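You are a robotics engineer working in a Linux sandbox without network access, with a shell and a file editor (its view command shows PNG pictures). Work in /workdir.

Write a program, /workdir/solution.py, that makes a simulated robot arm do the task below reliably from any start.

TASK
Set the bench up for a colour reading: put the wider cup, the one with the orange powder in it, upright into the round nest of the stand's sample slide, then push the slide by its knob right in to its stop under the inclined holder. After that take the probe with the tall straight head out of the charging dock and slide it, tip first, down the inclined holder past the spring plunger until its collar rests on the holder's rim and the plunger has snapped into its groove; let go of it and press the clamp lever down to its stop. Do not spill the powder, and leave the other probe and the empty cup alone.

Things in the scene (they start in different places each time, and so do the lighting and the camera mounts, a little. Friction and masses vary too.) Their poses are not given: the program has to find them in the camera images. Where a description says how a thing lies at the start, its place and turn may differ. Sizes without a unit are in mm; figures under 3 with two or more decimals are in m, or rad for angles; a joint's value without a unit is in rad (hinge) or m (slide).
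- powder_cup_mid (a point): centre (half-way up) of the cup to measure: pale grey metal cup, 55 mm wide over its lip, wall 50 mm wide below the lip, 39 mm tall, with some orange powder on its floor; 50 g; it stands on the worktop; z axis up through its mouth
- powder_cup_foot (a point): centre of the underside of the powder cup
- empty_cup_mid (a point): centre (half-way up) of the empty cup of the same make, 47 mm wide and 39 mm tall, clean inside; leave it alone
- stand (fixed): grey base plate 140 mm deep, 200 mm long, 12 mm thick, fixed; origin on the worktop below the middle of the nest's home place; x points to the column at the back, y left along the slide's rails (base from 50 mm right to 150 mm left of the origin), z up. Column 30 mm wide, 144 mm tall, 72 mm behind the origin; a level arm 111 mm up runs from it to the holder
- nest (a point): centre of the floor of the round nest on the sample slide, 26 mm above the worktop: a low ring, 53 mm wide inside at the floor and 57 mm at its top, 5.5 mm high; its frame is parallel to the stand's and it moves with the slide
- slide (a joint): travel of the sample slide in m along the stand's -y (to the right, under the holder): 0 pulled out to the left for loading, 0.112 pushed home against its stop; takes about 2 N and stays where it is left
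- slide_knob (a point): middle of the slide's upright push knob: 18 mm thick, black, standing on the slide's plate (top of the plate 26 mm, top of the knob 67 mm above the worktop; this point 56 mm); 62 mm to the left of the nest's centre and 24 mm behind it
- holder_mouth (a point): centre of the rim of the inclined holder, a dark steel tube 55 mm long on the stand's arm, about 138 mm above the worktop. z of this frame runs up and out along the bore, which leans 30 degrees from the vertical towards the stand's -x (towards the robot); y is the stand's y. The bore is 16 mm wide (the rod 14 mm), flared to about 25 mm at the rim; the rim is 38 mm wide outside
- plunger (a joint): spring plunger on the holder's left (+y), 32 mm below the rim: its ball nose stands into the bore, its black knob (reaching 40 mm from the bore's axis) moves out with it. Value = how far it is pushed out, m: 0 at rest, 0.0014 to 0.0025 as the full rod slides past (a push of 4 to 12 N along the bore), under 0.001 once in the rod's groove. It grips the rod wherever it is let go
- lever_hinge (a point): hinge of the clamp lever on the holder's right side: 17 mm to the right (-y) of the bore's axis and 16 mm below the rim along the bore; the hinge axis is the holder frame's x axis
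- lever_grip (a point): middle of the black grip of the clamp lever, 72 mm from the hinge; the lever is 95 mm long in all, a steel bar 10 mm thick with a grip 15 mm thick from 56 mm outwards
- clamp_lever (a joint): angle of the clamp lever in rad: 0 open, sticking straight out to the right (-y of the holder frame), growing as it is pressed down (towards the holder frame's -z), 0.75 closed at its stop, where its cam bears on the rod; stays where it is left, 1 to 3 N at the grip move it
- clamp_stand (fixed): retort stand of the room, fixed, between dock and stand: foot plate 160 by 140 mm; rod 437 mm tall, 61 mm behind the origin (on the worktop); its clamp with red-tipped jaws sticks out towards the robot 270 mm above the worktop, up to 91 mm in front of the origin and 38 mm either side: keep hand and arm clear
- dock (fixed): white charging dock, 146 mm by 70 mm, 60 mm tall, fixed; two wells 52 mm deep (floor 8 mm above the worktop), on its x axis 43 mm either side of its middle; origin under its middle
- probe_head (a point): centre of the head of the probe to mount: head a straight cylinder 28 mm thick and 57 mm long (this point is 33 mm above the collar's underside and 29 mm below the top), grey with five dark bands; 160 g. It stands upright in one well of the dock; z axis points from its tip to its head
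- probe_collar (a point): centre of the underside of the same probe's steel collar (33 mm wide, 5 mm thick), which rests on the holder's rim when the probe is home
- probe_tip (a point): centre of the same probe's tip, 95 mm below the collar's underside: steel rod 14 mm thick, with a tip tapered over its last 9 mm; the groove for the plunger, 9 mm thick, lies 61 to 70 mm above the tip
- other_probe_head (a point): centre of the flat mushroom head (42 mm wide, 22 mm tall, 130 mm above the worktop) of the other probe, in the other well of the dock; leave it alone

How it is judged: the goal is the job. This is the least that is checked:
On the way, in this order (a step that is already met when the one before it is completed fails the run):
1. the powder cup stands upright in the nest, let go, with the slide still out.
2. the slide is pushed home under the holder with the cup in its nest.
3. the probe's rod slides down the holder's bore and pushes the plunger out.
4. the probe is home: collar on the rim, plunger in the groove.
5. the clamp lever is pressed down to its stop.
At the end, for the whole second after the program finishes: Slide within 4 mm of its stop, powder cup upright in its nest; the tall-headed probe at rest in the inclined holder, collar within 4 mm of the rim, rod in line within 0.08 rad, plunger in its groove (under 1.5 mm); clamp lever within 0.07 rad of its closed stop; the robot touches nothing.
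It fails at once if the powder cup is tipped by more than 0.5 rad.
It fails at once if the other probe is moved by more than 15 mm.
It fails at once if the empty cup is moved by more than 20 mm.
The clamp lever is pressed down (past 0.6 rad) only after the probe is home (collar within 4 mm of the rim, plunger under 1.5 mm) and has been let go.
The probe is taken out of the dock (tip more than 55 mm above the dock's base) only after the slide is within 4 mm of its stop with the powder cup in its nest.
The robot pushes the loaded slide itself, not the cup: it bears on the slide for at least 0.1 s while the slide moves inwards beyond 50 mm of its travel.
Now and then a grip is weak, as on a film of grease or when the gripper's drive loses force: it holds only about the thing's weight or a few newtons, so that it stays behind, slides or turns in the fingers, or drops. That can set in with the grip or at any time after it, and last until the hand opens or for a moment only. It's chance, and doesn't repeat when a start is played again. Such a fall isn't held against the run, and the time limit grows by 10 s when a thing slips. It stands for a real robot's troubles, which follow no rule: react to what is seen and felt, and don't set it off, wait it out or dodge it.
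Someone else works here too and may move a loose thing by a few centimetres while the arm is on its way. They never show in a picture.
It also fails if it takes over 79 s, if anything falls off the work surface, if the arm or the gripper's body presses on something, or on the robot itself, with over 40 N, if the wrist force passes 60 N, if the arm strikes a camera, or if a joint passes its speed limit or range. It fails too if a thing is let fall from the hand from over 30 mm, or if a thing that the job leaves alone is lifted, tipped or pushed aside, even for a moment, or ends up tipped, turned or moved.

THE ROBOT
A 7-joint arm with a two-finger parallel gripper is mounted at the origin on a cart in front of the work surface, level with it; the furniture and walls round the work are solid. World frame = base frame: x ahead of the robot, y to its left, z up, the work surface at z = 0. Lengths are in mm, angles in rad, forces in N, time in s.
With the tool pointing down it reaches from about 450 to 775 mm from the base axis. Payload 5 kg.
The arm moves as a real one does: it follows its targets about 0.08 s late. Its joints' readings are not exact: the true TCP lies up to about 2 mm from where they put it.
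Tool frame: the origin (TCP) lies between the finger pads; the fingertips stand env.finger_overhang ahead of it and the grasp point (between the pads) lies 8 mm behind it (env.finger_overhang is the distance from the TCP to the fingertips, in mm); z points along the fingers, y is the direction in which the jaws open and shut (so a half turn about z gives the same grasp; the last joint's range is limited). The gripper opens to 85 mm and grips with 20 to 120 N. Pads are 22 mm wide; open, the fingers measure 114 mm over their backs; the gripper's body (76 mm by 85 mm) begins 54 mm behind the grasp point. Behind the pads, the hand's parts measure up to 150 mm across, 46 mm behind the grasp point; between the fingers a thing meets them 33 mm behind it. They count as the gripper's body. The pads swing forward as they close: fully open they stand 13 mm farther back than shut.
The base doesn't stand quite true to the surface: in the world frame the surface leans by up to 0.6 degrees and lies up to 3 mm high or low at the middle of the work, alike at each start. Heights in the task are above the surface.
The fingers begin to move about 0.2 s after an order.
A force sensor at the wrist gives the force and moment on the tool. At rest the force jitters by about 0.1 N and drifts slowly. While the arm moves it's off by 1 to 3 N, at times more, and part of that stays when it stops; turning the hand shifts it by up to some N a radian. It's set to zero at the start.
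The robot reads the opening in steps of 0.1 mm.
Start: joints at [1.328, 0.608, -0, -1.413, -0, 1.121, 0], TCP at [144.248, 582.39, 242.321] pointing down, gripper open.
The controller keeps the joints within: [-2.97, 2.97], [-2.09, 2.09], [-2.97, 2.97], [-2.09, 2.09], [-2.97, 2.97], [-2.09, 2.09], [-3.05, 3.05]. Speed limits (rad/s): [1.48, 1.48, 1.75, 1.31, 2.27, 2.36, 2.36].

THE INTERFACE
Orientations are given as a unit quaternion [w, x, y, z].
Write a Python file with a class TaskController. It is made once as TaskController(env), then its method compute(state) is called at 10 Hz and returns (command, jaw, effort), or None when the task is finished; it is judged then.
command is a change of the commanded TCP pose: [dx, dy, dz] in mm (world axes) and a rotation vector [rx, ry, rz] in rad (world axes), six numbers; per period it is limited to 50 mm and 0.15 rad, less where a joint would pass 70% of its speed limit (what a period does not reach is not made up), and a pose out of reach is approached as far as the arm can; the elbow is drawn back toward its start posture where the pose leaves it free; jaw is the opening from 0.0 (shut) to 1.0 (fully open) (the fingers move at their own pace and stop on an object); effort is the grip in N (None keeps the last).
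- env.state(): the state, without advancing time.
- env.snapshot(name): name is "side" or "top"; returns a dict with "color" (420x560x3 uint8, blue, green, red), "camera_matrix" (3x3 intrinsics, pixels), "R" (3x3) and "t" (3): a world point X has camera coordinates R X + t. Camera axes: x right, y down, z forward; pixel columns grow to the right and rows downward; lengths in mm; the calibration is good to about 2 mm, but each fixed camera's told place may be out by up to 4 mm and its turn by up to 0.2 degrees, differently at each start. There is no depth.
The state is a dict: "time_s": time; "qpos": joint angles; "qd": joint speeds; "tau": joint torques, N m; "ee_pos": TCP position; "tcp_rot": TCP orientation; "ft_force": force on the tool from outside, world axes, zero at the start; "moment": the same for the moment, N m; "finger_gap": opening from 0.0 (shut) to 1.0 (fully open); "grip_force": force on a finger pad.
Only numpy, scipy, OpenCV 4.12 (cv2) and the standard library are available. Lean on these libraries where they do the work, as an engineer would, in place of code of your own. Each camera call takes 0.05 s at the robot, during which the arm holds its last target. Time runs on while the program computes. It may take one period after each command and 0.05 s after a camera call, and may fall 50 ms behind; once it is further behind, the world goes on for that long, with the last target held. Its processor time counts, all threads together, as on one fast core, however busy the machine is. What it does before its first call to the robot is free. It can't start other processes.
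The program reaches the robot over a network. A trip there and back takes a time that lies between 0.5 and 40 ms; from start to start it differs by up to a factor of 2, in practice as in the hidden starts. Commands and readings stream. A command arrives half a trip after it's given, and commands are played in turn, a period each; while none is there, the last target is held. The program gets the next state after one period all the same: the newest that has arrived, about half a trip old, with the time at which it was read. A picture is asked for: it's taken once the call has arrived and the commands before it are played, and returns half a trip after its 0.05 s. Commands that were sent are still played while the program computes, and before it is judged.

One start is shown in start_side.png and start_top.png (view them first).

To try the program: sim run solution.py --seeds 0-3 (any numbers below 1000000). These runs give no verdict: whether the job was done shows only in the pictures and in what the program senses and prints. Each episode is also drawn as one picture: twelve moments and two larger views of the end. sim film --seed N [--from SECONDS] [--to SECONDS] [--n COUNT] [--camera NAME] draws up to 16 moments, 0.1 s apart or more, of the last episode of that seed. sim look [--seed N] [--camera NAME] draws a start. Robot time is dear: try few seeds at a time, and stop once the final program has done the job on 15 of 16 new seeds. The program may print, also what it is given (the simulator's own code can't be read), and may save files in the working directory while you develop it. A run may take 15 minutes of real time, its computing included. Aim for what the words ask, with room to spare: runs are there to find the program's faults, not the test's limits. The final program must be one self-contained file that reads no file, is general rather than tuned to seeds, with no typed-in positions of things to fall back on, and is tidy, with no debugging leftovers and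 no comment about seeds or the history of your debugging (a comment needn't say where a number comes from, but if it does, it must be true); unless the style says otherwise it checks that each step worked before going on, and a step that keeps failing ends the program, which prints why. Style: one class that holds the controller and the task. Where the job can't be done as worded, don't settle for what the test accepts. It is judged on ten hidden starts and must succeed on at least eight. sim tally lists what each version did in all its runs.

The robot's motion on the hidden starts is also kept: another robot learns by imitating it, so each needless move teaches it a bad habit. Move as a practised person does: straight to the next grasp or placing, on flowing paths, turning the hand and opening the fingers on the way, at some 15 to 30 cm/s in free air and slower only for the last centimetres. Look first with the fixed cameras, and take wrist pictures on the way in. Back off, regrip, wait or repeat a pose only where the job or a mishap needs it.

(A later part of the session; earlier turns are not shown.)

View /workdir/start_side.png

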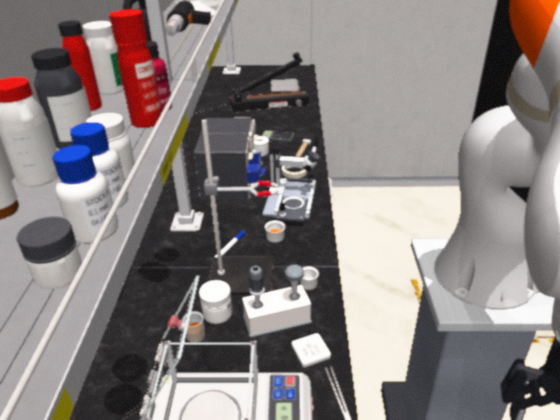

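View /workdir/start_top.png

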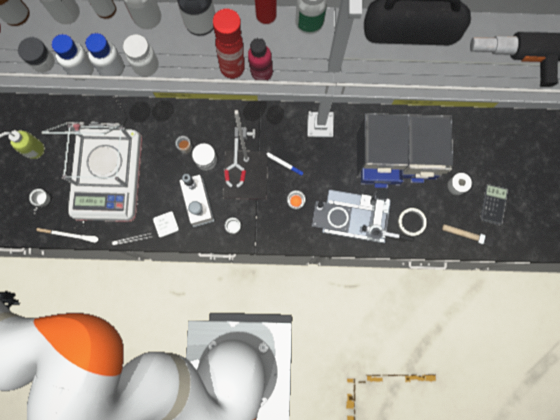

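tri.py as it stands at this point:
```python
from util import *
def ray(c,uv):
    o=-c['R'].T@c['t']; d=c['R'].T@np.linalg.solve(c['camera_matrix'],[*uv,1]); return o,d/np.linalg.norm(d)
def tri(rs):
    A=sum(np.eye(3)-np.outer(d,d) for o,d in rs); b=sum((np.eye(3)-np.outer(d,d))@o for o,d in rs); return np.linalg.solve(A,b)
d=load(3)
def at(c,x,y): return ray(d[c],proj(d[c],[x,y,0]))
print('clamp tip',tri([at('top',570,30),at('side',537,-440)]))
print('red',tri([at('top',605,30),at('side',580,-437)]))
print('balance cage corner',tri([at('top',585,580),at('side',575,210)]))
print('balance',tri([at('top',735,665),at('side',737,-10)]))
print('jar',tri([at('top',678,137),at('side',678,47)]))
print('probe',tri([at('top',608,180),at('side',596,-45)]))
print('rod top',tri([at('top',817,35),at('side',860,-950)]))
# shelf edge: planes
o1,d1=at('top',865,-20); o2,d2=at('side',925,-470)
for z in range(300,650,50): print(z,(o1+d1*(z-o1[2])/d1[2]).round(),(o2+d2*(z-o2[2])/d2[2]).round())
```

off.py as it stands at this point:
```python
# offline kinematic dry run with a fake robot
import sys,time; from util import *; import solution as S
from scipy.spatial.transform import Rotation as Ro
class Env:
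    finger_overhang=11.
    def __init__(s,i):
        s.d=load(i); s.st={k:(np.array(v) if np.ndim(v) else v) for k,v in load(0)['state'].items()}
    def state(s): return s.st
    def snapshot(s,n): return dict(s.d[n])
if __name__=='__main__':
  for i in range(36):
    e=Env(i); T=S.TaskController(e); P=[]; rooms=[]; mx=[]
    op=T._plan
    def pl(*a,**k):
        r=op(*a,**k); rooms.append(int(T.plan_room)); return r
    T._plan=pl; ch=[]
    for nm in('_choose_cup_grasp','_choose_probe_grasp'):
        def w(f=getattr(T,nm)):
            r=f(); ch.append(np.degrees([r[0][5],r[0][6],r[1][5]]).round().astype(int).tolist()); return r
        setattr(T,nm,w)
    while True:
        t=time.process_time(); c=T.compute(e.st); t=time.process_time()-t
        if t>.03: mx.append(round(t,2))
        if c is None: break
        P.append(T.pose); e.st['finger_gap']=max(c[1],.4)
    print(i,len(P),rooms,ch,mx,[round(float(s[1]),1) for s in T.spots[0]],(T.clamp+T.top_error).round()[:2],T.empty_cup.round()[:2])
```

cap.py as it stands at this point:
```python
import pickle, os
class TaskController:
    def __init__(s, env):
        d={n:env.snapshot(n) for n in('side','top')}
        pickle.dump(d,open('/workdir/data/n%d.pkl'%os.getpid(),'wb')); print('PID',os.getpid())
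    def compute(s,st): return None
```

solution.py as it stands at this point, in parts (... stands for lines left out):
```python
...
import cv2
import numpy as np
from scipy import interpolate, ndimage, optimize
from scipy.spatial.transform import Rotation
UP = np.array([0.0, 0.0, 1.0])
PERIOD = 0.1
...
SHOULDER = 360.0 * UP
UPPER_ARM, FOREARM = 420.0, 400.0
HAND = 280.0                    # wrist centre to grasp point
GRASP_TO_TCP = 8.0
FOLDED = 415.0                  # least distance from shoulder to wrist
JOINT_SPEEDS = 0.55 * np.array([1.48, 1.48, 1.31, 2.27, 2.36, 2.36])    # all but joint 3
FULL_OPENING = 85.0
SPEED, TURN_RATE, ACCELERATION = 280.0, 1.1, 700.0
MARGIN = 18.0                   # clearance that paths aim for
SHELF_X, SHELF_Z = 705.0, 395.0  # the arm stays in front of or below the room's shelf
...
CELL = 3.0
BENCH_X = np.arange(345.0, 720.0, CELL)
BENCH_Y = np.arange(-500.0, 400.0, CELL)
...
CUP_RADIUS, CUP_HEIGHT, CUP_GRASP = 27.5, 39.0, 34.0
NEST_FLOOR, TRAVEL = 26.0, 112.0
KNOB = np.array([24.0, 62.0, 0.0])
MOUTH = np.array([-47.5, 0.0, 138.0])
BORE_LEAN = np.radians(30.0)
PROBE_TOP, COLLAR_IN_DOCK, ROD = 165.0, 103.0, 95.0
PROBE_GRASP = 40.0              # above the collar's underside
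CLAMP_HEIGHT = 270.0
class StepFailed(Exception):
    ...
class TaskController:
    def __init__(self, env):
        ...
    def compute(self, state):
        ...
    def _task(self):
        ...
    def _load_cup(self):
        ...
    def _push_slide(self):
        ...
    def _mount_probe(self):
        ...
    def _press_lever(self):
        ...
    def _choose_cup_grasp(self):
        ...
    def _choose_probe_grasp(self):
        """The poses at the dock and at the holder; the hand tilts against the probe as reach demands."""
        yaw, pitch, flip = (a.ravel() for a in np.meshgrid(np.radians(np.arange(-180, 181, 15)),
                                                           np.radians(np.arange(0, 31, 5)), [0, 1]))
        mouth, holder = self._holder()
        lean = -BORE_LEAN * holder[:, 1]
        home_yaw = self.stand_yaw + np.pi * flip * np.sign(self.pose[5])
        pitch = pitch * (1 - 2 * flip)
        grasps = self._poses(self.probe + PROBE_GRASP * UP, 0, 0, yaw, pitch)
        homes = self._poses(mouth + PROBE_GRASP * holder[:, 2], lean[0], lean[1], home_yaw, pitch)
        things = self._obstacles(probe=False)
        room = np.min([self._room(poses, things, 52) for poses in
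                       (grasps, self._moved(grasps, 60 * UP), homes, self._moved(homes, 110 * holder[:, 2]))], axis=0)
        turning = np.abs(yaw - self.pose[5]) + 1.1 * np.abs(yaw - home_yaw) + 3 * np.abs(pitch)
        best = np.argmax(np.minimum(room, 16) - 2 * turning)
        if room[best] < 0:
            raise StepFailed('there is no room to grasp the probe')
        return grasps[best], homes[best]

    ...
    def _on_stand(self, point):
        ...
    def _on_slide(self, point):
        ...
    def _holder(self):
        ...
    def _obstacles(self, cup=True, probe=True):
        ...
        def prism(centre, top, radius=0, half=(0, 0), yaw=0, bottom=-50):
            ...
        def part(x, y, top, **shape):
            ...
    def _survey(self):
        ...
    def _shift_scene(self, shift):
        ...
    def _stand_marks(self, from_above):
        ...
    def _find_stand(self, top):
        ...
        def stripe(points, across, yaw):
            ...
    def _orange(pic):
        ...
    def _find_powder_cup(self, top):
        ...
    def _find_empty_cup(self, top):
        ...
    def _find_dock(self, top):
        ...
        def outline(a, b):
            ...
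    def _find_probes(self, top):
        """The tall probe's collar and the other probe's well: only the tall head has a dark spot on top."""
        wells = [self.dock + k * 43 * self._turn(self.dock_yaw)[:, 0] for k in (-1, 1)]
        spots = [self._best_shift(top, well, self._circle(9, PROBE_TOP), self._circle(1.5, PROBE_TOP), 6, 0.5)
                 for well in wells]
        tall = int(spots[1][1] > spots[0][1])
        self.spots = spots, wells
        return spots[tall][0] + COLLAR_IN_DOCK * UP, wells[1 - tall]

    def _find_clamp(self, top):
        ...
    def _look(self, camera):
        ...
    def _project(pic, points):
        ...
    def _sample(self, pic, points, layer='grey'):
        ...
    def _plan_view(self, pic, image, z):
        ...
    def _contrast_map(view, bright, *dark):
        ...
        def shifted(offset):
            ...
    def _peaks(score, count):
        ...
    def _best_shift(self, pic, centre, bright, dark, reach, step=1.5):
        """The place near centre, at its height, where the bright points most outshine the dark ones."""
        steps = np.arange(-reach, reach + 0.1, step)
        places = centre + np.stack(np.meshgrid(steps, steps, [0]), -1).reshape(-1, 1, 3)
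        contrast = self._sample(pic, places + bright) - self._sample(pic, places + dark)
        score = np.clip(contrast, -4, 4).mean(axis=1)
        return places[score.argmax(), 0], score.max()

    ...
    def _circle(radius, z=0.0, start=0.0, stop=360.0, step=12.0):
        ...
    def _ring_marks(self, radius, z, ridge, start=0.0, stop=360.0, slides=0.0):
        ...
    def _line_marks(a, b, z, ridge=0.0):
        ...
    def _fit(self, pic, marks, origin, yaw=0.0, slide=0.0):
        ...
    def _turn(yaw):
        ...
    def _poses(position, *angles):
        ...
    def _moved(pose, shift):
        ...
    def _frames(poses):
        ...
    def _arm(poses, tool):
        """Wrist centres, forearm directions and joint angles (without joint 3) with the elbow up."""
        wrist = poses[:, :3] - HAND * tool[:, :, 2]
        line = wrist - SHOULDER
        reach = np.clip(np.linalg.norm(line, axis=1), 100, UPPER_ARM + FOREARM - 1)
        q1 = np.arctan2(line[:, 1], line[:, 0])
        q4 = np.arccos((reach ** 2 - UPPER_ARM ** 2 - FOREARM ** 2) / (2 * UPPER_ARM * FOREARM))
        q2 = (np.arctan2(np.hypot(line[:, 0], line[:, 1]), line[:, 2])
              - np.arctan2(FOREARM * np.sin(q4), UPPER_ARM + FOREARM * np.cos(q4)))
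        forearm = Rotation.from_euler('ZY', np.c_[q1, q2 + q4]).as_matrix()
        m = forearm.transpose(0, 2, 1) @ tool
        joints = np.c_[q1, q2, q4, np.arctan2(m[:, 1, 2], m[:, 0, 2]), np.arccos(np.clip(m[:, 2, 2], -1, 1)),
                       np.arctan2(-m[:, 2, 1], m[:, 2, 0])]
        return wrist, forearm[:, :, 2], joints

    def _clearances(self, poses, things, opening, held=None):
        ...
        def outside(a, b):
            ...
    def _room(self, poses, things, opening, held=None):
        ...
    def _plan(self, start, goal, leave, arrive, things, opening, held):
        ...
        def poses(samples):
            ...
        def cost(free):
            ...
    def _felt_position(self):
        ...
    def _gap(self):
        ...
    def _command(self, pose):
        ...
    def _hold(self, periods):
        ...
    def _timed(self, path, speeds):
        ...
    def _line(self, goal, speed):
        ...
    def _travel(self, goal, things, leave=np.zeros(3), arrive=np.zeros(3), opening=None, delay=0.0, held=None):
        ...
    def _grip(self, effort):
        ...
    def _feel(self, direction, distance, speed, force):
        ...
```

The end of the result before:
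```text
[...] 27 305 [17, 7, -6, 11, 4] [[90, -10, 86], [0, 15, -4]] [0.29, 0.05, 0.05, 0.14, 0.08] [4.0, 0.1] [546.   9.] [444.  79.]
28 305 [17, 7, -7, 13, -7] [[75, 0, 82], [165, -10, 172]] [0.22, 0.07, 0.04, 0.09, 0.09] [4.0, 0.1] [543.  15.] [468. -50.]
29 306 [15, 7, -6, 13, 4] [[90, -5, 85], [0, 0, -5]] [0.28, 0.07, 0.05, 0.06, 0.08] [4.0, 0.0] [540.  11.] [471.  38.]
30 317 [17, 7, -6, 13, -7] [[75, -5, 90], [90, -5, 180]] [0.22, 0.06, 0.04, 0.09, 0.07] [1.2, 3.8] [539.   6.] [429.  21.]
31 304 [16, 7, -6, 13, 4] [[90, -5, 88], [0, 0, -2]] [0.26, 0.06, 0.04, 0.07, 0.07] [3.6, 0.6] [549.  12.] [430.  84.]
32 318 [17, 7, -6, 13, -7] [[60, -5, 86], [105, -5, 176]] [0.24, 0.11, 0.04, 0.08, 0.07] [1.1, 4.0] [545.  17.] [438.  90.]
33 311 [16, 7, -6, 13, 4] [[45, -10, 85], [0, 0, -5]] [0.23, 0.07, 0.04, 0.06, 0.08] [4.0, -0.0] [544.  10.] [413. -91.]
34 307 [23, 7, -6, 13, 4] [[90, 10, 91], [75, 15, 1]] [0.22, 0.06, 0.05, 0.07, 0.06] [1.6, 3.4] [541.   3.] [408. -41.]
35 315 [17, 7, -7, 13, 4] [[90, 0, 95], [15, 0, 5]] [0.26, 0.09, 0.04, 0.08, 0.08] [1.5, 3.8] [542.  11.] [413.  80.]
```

```bash
cd /workdir; python - <<'E'
s=open('solution.py').read()
s=s.replace("""        return wrist, forearm[:, :, 2], joints
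""","""        roughly = q1 - poses[:, 5]
        joints[:, 5] = roughly + (joints[:, 5] - roughly + np.pi) % (2 * np.pi) - np.pi
        return wrist, forearm[:, :, 2], joints
""").replace("np.arctan2(-m[:, 2, 1], m[:, 2, 0])]","np.arctan2(m[:, 2, 1], -m[:, 2, 0])]")
s=s.replace("np.pi * flip * np.sign(self.pose[5])","np.pi * flip * -1")
s=s.replace("""        contrast = self._sample(pic, places + bright) - self._sample(pic, places + dark)
        score = np.clip(contrast, -4, 4).mean(axis=1)
        return places[score.argmax(), 0], score.max()""","""        contrast = np.tanh((self._sample(pic, places + bright) - self._sample(pic, places + dark)) / 4)
        best = contrast.mean(axis=1).argmax()
        return places[best, 0], contrast[best]""")
s=s.replace("tall = int(spots[1][1] > spots[0][1])","tall = np.argmax([np.percentile(contrast, 15) for _, contrast in spots])")
open('solution.py','w').write(s)
s=open('off.py').read().replace("round(float(s[1]),1)","round(float(np.percentile(s[1],15)),2)"); open('off.py','w').write(s)
E
python -c "
from off import *
T=S.TaskController(Env(0)); p=T.pose[None].copy(); print(T._arm(p,T._frames(p)[1])); p[0,5]+=.3;print(T._arm(p,T._frames(p)[1]))"
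OMP_NUM_THREADS=1 python off.py | cut -c1-130
cat > logger.py <<'E'

import pickle as _pk, os as _os, time as _t
_Base = TaskController
class TaskController(_Base):
    def __init__(s, env):
        s.L = {'rows': [], 'pics': []}
        super().__init__(env); print('PID', _os.getpid())
    def _look(s, c):
        p = super()._look(c)
        s.L['pics'].append(dict(cam=c, k=len(s.L['rows']), pose=s.pose.copy(), state=s.env.state(), **{k: p[k] for k in ('color', 'R', 't', 'camera_matrix')}))
        return p
    def compute(s, st):
        t = _t.process_time()
        try: c = super().compute(st)
        except Exception:
            import traceback; traceback.print_exc(); print(traceback.format_exc()); c = None
        g = s.steps; names = []
        while g is not None and getattr(g, 'gi_frame', None): names.append(g.gi_frame.f_code.co_name); g = g.gi_yieldfrom
        s.L['rows'].append(dict(st=st, felt=s._felt_position(), pose=s.pose.copy(), op=s.opening, where='/'.join(n.strip('_') for n in names[1:]), cpu=_t.process_time() - t,
            scene={k: np.copy(v) for k, v in s.__dict__.items() if k in ('stand','stand_yaw','nest_out','cup','probe','top_error')}))
        if c is None: _pk.dump(s.L, open('/workdir/data/n%d.pkl' % _os.getpid(), 'wb'))
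        return c
E
cat > go.sh <<'E'
cat solution.py logger.py $2 > dev.py
sim run dev.py --seeds $1 > o.txt; grep -v PID o.txt
python - <<'F'
import re,os
for b in re.split(r'(?m)^(?=seed \d+:)',open('o.txt').read()):
    m=re.match(r'seed (\d+):.*?PID (\d+)',b,re.S)
    if m and os.path.exists(f'data/n{m[2]}.pkl'): os.rename(f'data/n{m[2]}.pkl',f'data/r{m[1]}.pkl')
F
E
cat > tr.py <<'E'
import sys,pickle,numpy as np
np.set_printoptions(precision=1,suppress=True,linewidth=200,floatmode='fixed')
L=pickle.load(open(f'data/r{sys.argv[1]}.pkl','rb')); a,b=(float(sys.argv[2]),float(sys.argv[3])) if len(sys.argv)>2 else (0,999)
for k,r in enumerate(L['rows']):
    s=r['st']
    if a<=s['time_s']<=b: print('%d %.2f'%(k,s['time_s']),r['where'][-24:],r['pose'][:3],r['felt']-r['pose'][:3],'F',s['ft_force'],'M',s['moment']*10,'g %.1f %.0f'%(s['finger_gap']*85,s['grip_force']))
E
```

```text
(array([[144.24752631, 582.3913194 , 530.32177134]]), array([[ 0.21637442,  0.87359961, -0.43589658]]), array([[ 1.32800102e+00,  6.08217899e-01,  1.41361266e+00,
        -6.16792787e-17,  1.11976209e+00, -3.14158975e+00]]))
(array([[144.24752631, 582.3913194 , 530.32177134]]), array([[ 0.21637442,  0.87359961, -0.43589658]]), array([[ 1.32800102e+00,  6.08217899e-01,  1.41361266e+00,
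        -6.16792787e-17,  1.11976209e+00, -3.44158975e+00]]))
0 332 [-8, 7, -107, -119, 4] [[90, -10, 81], [-75, -30, -189]] [0.3, 0.06, 0.05, 0.1, 0.08] [0.06, 0.74] [547.  10.] [440. -54.]
1 316 [-8, 7, -76, -65, -20] [[-60, -15, -85], [-15, 0, 5]] [0.28, 0.06, 0.06, 0.07, 0.18] [0.86, -0.01] [541.  15.] [459. -69.]
2 327 [-8, 7, -107, -118, 4] [[75, -5, 82], [-75, -30, -188]] [0.31, 0.06, 0.04, 0.14, 0.07] [-0.02, 0.7] [548.  12.] [477. -15.]
3 388 [-8, 7, -6, -180, -175] [[-75, -10, -91], [-180, 20, -1]] [0.31, 0.09, 0.05, 0.15, 0.17] [-0.03, 0.73] [543.   9.] [398. 104
4 312 [-8, 7, -6, 13, -166] [[-75, -15, -98], [-120, -30, -188]] [0.33, 0.08, 0.06, 0.09, 0.05] [0.8, -0.04] [539.  11.] [407. 147
5 314 [-87, -109, -7, 13, 4] [[-90, 0, -95], [-75, -30, -185]] [0.41, 0.04, 0.09, 0.14, 0.07] [-0.1, 0.79] [542.  10.] [426. -20.]
6 324 [-8, 7, -114, -127, -153] [[60, -5, 87], [-75, -30, -183]] [0.51, 0.13, 0.1, 0.21, 0.11] [-0.02, 0.67] [545.  10.] [448.   2
7 436 [-9, 7, -116, -193, -188] [[60, -5, 84], [-165, 10, -6]] [0.43, 0.06, 0.06, 0.05, 0.15] [0.76, -0.04] [546.  12.] [450. -46.
8 317 [-8, 7, -124, -137, -14] [[75, -5, 92], [-15, 0, 2]] [0.31, 0.06, 0.05, 0.03, 0.1] [-0.02, 0.77] [542.   9.] [442. -24.]
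9 328 [-9, 7, -114, -126, 4] [[30, -10, 92], [-120, -30, -178]] [0.29, 0.09, 0.05, 0.08, 0.06] [0.06, 0.74] [549.  11.] [407.  58.
10 314 [-8, 7, -6, -75, -11] [[-60, -10, -97], [-15, 0, -7]] [0.25, 0.09, 0.05, 0.05, 0.13] [0.74, -0.02] [544.  12.] [408. -66.]
11 459 [-51, 7, -116, -195, -156] [[75, -5, 81], [-165, 5, -9]] [0.31, 0.06, 0.05, 0.08, 0.13] [0.74, 0.01] [537.   9.] [461.  56.
12 391 [-58, 7, -117, -192, -186] [[75, -5, 83], [-165, 5, -7]] [0.3, 0.09, 0.05, 0.07, 0.14] [0.74, -0.03] [544.  12.] [481.  83.
13 448 [-8, 7, -110, -196, -175] [[75, -5, 85], [-165, 5, -5]] [0.3, 0.05, 0.05, 0.08, 0.06] [0.68, -0.04] [546.  10.] [402. 120.]
14 348 [-8, 7, -131, -143, -16] [[120, -5, 93], [-15, 0, 3]] [0.22, 0.07, 0.05, 0.14, 0.12] [0.81, -0.01] [541.  16.] [450. -34.]
15 330 [-8, 7, -106, -118, 4] [[105, -5, 82], [-135, -30, -188]] [0.25, 0.04, 0.05, 0.09, 0.06] [0.7, -0.06] [543.  13.] [407.  81
16 323 [-8, 7, -6, -74, -13] [[-75, -25, -94], [-15, 0, -4]] [0.26, 0.09, 0.04, 0.11, 0.16] [0.85, -0.02] [542.   7.] [399.  43.]
17 314 [-9, 7, -115, -125, -14] [[60, -5, 86], [-15, 0, -4]] [0.36, 0.06, 0.05, 0.06, 0.19] [0.69, -0.03] [540.  12.] [422. -18.]
18 332 [-8, 7, -111, -124, 4] [[105, -5, 82], [-120, -30, -188]] [0.22, 0.07, 0.05, 0.12, 0.05] [0.86, -0.01] [544.  15.] [416.   
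19 426 [-9, 7, -106, -192, -186] [[60, -10, 82], [-165, 15, -8]] [0.3, 0.07, 0.05, 0.08, 0.15] [0.64, -0.04] [546.  16.] [444.  60
20 325 [-8, 7, -120, -132, 4] [[75, -10, 89], [-90, -30, -181]] [0.31, 0.08, 0.05, 0.11, 0.07] [-0.03, 0.6] [542.   5.] [427. -82.
21 386 [-59, 7, -108, -195, -182] [[75, -5, 83], [-180, 10, -7]] [0.34, 0.03, 0.05, 0.08, 0.09] [0.04, 0.6] [547.  12.] [397.  53.
22 331 [-8, 7, -126, -137, -18] [[45, -15, 90], [-15, 0, 0]] [0.31, 0.07, 0.06, 0.14, 0.12] [0.75, -0.06] [543.   8.] [455. -73.]
23 324 [-56, 7, -107, -119, 4] [[75, -5, 82], [-120, -30, -188]] [0.34, 0.05, 0.05, 0.08, 0.04] [0.8, 0.01] [545.   7.] [439. -79.
24 329 [-8, 7, -123, -134, -12] [[90, -5, 89], [-15, 0, -1]] [0.24, 0.09, 0.05, 0.05, 0.18] [-0.05, 0.81] [540.  17.] [401.  97.]
25 448 [-8, 7, -6, -194, -195] [[-75, -5, -94], [-165, 15, -4]] [0.24, 0.07, 0.05, 0.14, 0.16] [0.0, 0.7] [540.   9.] [410. -67.]
26 330 [-8, 7, -126, -138, -16] [[90, -5, 91], [-30, 0, 1]] [0.27, 0.05, 0.05, 0.06, 0.14] [0.61, -0.14] [540.  13.] [448.  77.]
27 327 [-55, 7, -114, -126, 4] [[90, -10, 86], [-120, -30, -184]] [0.29, 0.05, 0.03, 0.08, 0.05] [0.86, -0.0] [546.   9.] [444.  7
28 329 [-8, 7, -105, -117, 4] [[90, -5, 82], [-120, -30, -188]] [0.23, 0.07, 0.05, 0.08, 0.05] [0.8, -0.03] [543.  15.] [468. -50.
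29 312 [-62, 7, -121, -132, -12] [[90, -5, 85], [-15, 0, -5]] [0.28, 0.06, 0.05, 0.03, 0.13] [0.82, -0.02] [540.  11.] [471.  38.]
30 315 [-58, 7, -119, -132, -13] [[75, -5, 90], [-15, 0, 0]] [0.3, 0.06, 0.05, 0.07, 0.2] [0.02, 0.7] [539.   6.] [429.  21.]
31 316 [-8, 7, -117, -127, -12] [[90, -5, 88], [-15, 0, -2]] [0.25, 0.05, 0.05, 0.04, 0.2] [0.64, -0.05] [549.  12.] [430.  84.]
32 316 [-8, 7, -118, -129, -7] [[60, -5, 86], [0, 0, -4]] [0.36, 0.12, 0.07, 0.06, 0.09] [0.02, 0.82] [545.  17.] [438.  90.]
33 314 [-9, 7, -122, -133, -13] [[45, -10, 85], [-15, 0, -5]] [0.35, 0.07, 0.05, 0.03, 0.16] [0.81, -0.01] [544.  10.] [413. -91.]
34 313 [-8, 7, -6, 13, 4] [[-75, -5, -89], [-90, -30, -179]] [0.23, 0.07, 0.05, 0.08, 0.1] [0.09, 0.65] [541.   3.] [408. -41.]
35 329 [-8, 7, -130, -142, -19] [[90, -5, 95], [-30, 0, 5]] [0.26, 0.09, 0.06, 0.05, 0.14] [0.08, 0.68] [542.  11.] [413.  80.]
```

```bash
cd /workdir; sed -i 's/np.arctan2(m\[:, 2, 1\], -m\[:, 2, 0\])\]/np.arctan2(-m[:, 2, 1], m[:, 2, 0])]/' solution.py; OMP_NUM_THREADS=1 python off.py | cut -c1-70; bash go.sh 2; python tr.py 2
```

```text
0 309 [17, 7, -6, 13, 4] [[90, 5, 81], [90, 10, -9]] [0.38, 0.1, 0.06,
1 308 [14, 7, -6, 13, 4] [[120, 15, 95], [15, 0, 5]] [0.39, 0.1, 0.07,
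2 312 [30, 7, -7, 13, 4] [[75, 0, 82], [105, 20, -8]] [0.35, 0.07, 0.0
3 302 [16, 7, -6, 13, 4] [[105, 10, 89], [75, 20, -1]] [0.38, 0.11, 0.
4 303 [16, 7, -6, 13, 4] [[105, 15, 82], [0, 5, -8]] [0.36, 0.1, 0.07,
5 311 [17, 7, -7, 13, 4] [[90, 0, 85], [105, 10, -5]] [0.38, 0.09, 0.0
6 308 [29, 7, -7, 13, 4] [[60, 0, 87], [105, 20, -3]] [0.35, 0.08, 0.0
7 306 [18, 7, -7, 13, 4] [[75, 0, 84], [0, 10, -6]] [0.36, 0.1, 0.06, 
8 311 [19, 7, -7, 13, 4] [[75, 0, 92], [15, 0, 2]] [0.32, 0.07, 0.04, 
9 301 [10, 7, -6, 13, 4] [[135, 15, 92], [15, 10, 2]] [0.24, 0.06, 0.0
10 304 [17, 7, -6, 13, 4] [[90, 20, 83], [0, 5, -7]] [0.21, 0.05, 0.05
11 309 [16, 7, -7, 13, 4] [[75, 0, 81], [0, 5, -9]] [0.24, 0.1, 0.06, 
12 307 [16, 7, -6, 13, 4] [[75, -5, 83], [0, 5, -7]] [0.29, 0.1, 0.04,
13 302 [17, 7, -6, 13, 4] [[90, 10, 85], [0, 5, -5]] [0.24, 0.05, 0.05
14 311 [17, 7, -6, 13, 4] [[90, 5, 93], [15, 0, 3]] [0.29, 0.1, 0.06, 
15 300 [13, 7, -6, 13, 4] [[60, 5, 82], [0, 10, -8]] [0.34, 0.05, 0.04
16 306 [17, 7, -6, 13, 4] [[105, 25, 86], [0, 0, -4]] [0.3, 0.1, 0.04,
17 306 [22, 7, -6, 13, 4] [[60, -5, 86], [0, 0, -4]] [0.21, 0.09, 0.06
18 305 [15, 7, -7, 13, 4] [[75, 0, 82], [0, 10, -8]] [0.22, 0.08, 0.04
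19 300 [15, 7, -6, 13, 4] [[60, -10, 82], [0, 20, -8]] [0.26, 0.08, 0.
20 310 [16, 7, -6, 9, 4] [[75, -10, 89], [60, 10, -1]] [0.31, 0.11, 0.
21 306 [17, 7, -7, 13, 4] [[75, 0, 83], [60, 10, -7]] [0.27, 0.04, 0.0
22 309 [14, 7, -6, 13, 4] [[135, 15, 90], [0, 0, 0]] [0.24, 0.06, 0.05
23 303 [15, 7, -6, 13, 4] [[75, -5, 82], [0, 10, -8]] [0.24, 0.05, 0.0
24 320 [17, 7, -7, 13, 4] [[90, 0, 89], [105, 5, -1]] [0.36, 0.15, 0.0
25 308 [16, 7, -6, 13, 4] [[90, 10, 86], [60, 15, -4]] [0.33, 0.09, 0.
26 310 [17, 7, -7, 13, 4] [[90, 0, 91], [15, 0, 1]] [0.36, 0.07, 0.04,
27 306 [17, 7, -6, 11, 4] [[90, -10, 86], [0, 15, -4]] [0.24, 0.05, 0.
28 302 [17, 7, -7, 13, 4] [[75, 0, 82], [0, 10, -8]] [0.3, 0.06, 0.04,
29 306 [15, 7, -6, 13, 4] [[90, -5, 85], [0, 0, -5]] [0.28, 0.06, 0.04
30 310 [17, 7, -6, 13, 4] [[75, -5, 90], [90, 5, 0]] [0.24, 0.06, 0.04
31 304 [16, 7, -6, 13, 4] [[90, -5, 88], [0, 0, -2]] [0.23, 0.06, 0.04
32 312 [17, 7, -6, 13, 4] [[60, -5, 86], [75, 5, -4]] [0.22, 0.1, 0.04
33 311 [16, 7, -6, 13, 4] [[45, -10, 85], [0, 0, -5]] [0.21, 0.07, 0.0
34 307 [23, 7, -6, 13, 4] [[90, 10, 91], [75, 15, 1]] [0.21, 0.06, 0.0
35 315 [17, 7, -7, 13, 4] [[90, 0, 95], [15, 0, 5]] [0.21, 0.08, 0.04,
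seed 2: stopped at 17.37 s: the arm or the gripper's body pressed on something with over 40 N (gripper body/arm wrist3 on balance_c0) (17.37 s, 0.14 s of it while the program computed)
  peaks (forces smoothed over 0.04 s; joint_speed as a share of its limit): {'wrist_N': 54.1, 'joint_speed': 0.54}; upsets: ['powder_cup was moved 19 mm at 2.0 s']
  printed:
seed 2 drawn, picture: /workdir/pics/film_37_2.png
1 run
Traceback (most recent call last):
  File "/workdir/tr.py", line 3, in <module>
    L=pickle.load(open(f'data/r{sys.argv[1]}.pkl','rb')); a,b=(float(sys.argv[2]),float(sys.argv[3])) if len(sys.argv)>2 else (0,999)
                  ~~~~^^^^^^^^^^^^^^^^^^^^^^^^^^^^^^^^^
FileNotFoundError: [Errno 2] No such file or directory: 'data/r2.pkl'
```

View /workdir/pics/film_37_2.png

```bash
cd /workdir; cat o.txt; sim film --seed 2 --from 16.5 --to 17.4 --n 4 --camera side;  sim film --seed 2 --from 16.5 --to 17.4 --n 4 --camera top; ls pics; python -c "
from tri import *
d2=load(2)
cv2.imwrite('pics/a.png',np.hstack([cv2.resize(d['top']['color'][110:230,30:160],None,fx=7,fy=7,interpolation=cv2.INTER_CUBIC),cv2.resize(d['side']['color'][270:420,130:330],None,fx=5.6,fy=5.6,interpolation=cv2.INTER_CUBIC)]))" >/dev/null
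```

View /workdir/pics/a.png

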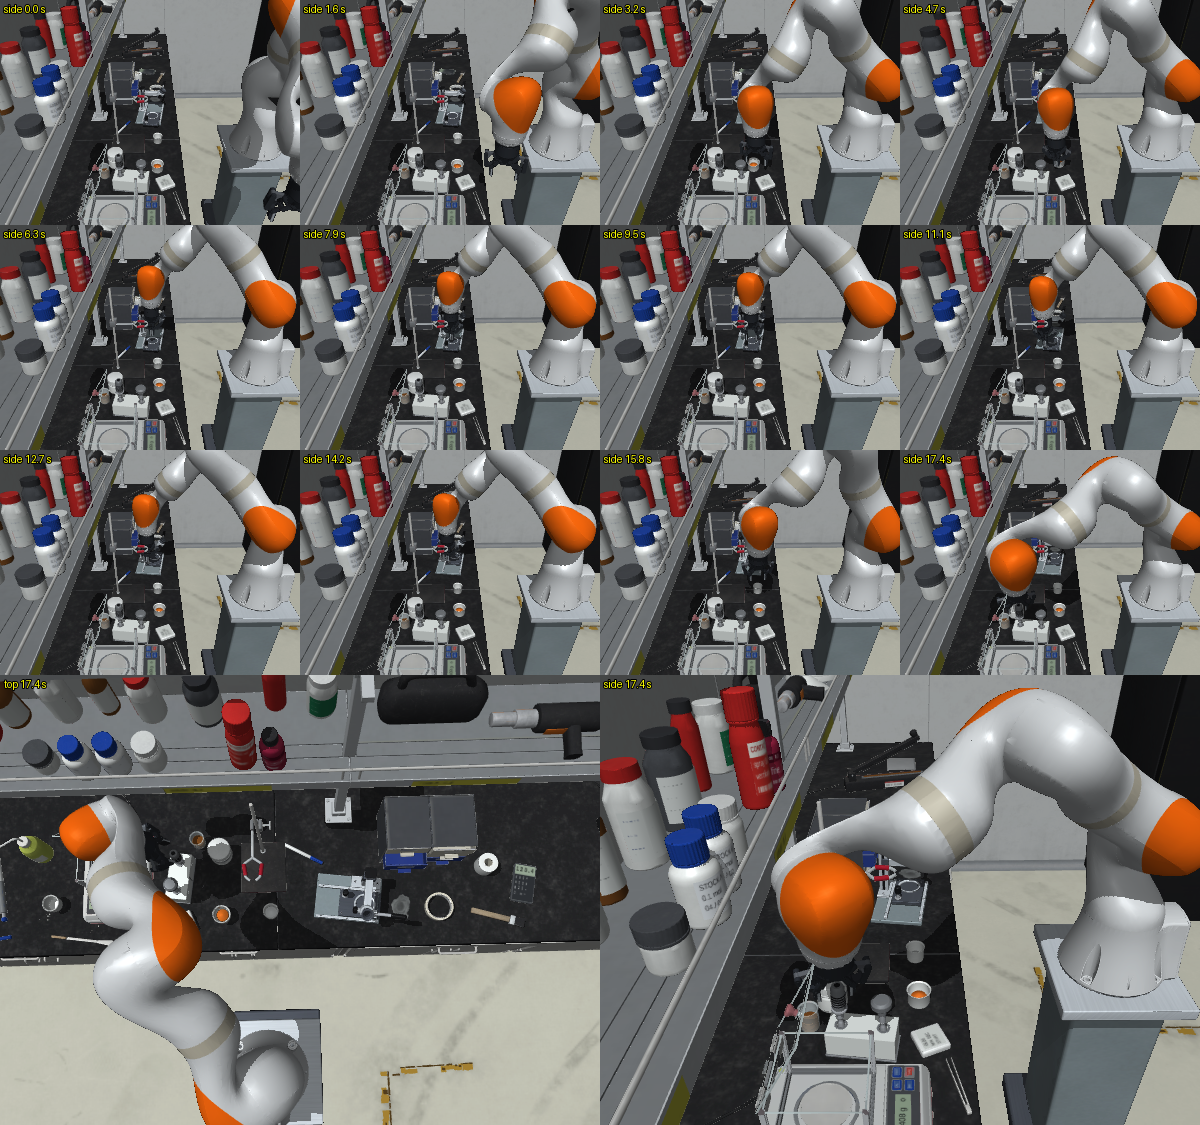

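```text
seed 2: stopped at 17.37 s: the arm or the gripper's body pressed on something with over 40 N (gripper body/arm wrist3 on balance_c0) (17.37 s, 0.14 s of it while the program computed)
  peaks (forces smoothed over 0.04 s; joint_speed as a share of its limit): {'wrist_N': 54.1, 'joint_speed': 0.54}; upsets: ['powder_cup was moved 19 mm at 2.0 s']
  printed:
    PID 1616
seed 2 drawn, picture: /workdir/pics/film_37_2.png
1 run
picture: /workdir/pics/part_0_2.png
picture: /workdir/pics/part_1_2.png
a.png
b.png
film_37_2.png
look_1.png
ms0.png
ms1.png
mt0.png
mt1.png
part_0_2.png
part_1_2.png
```

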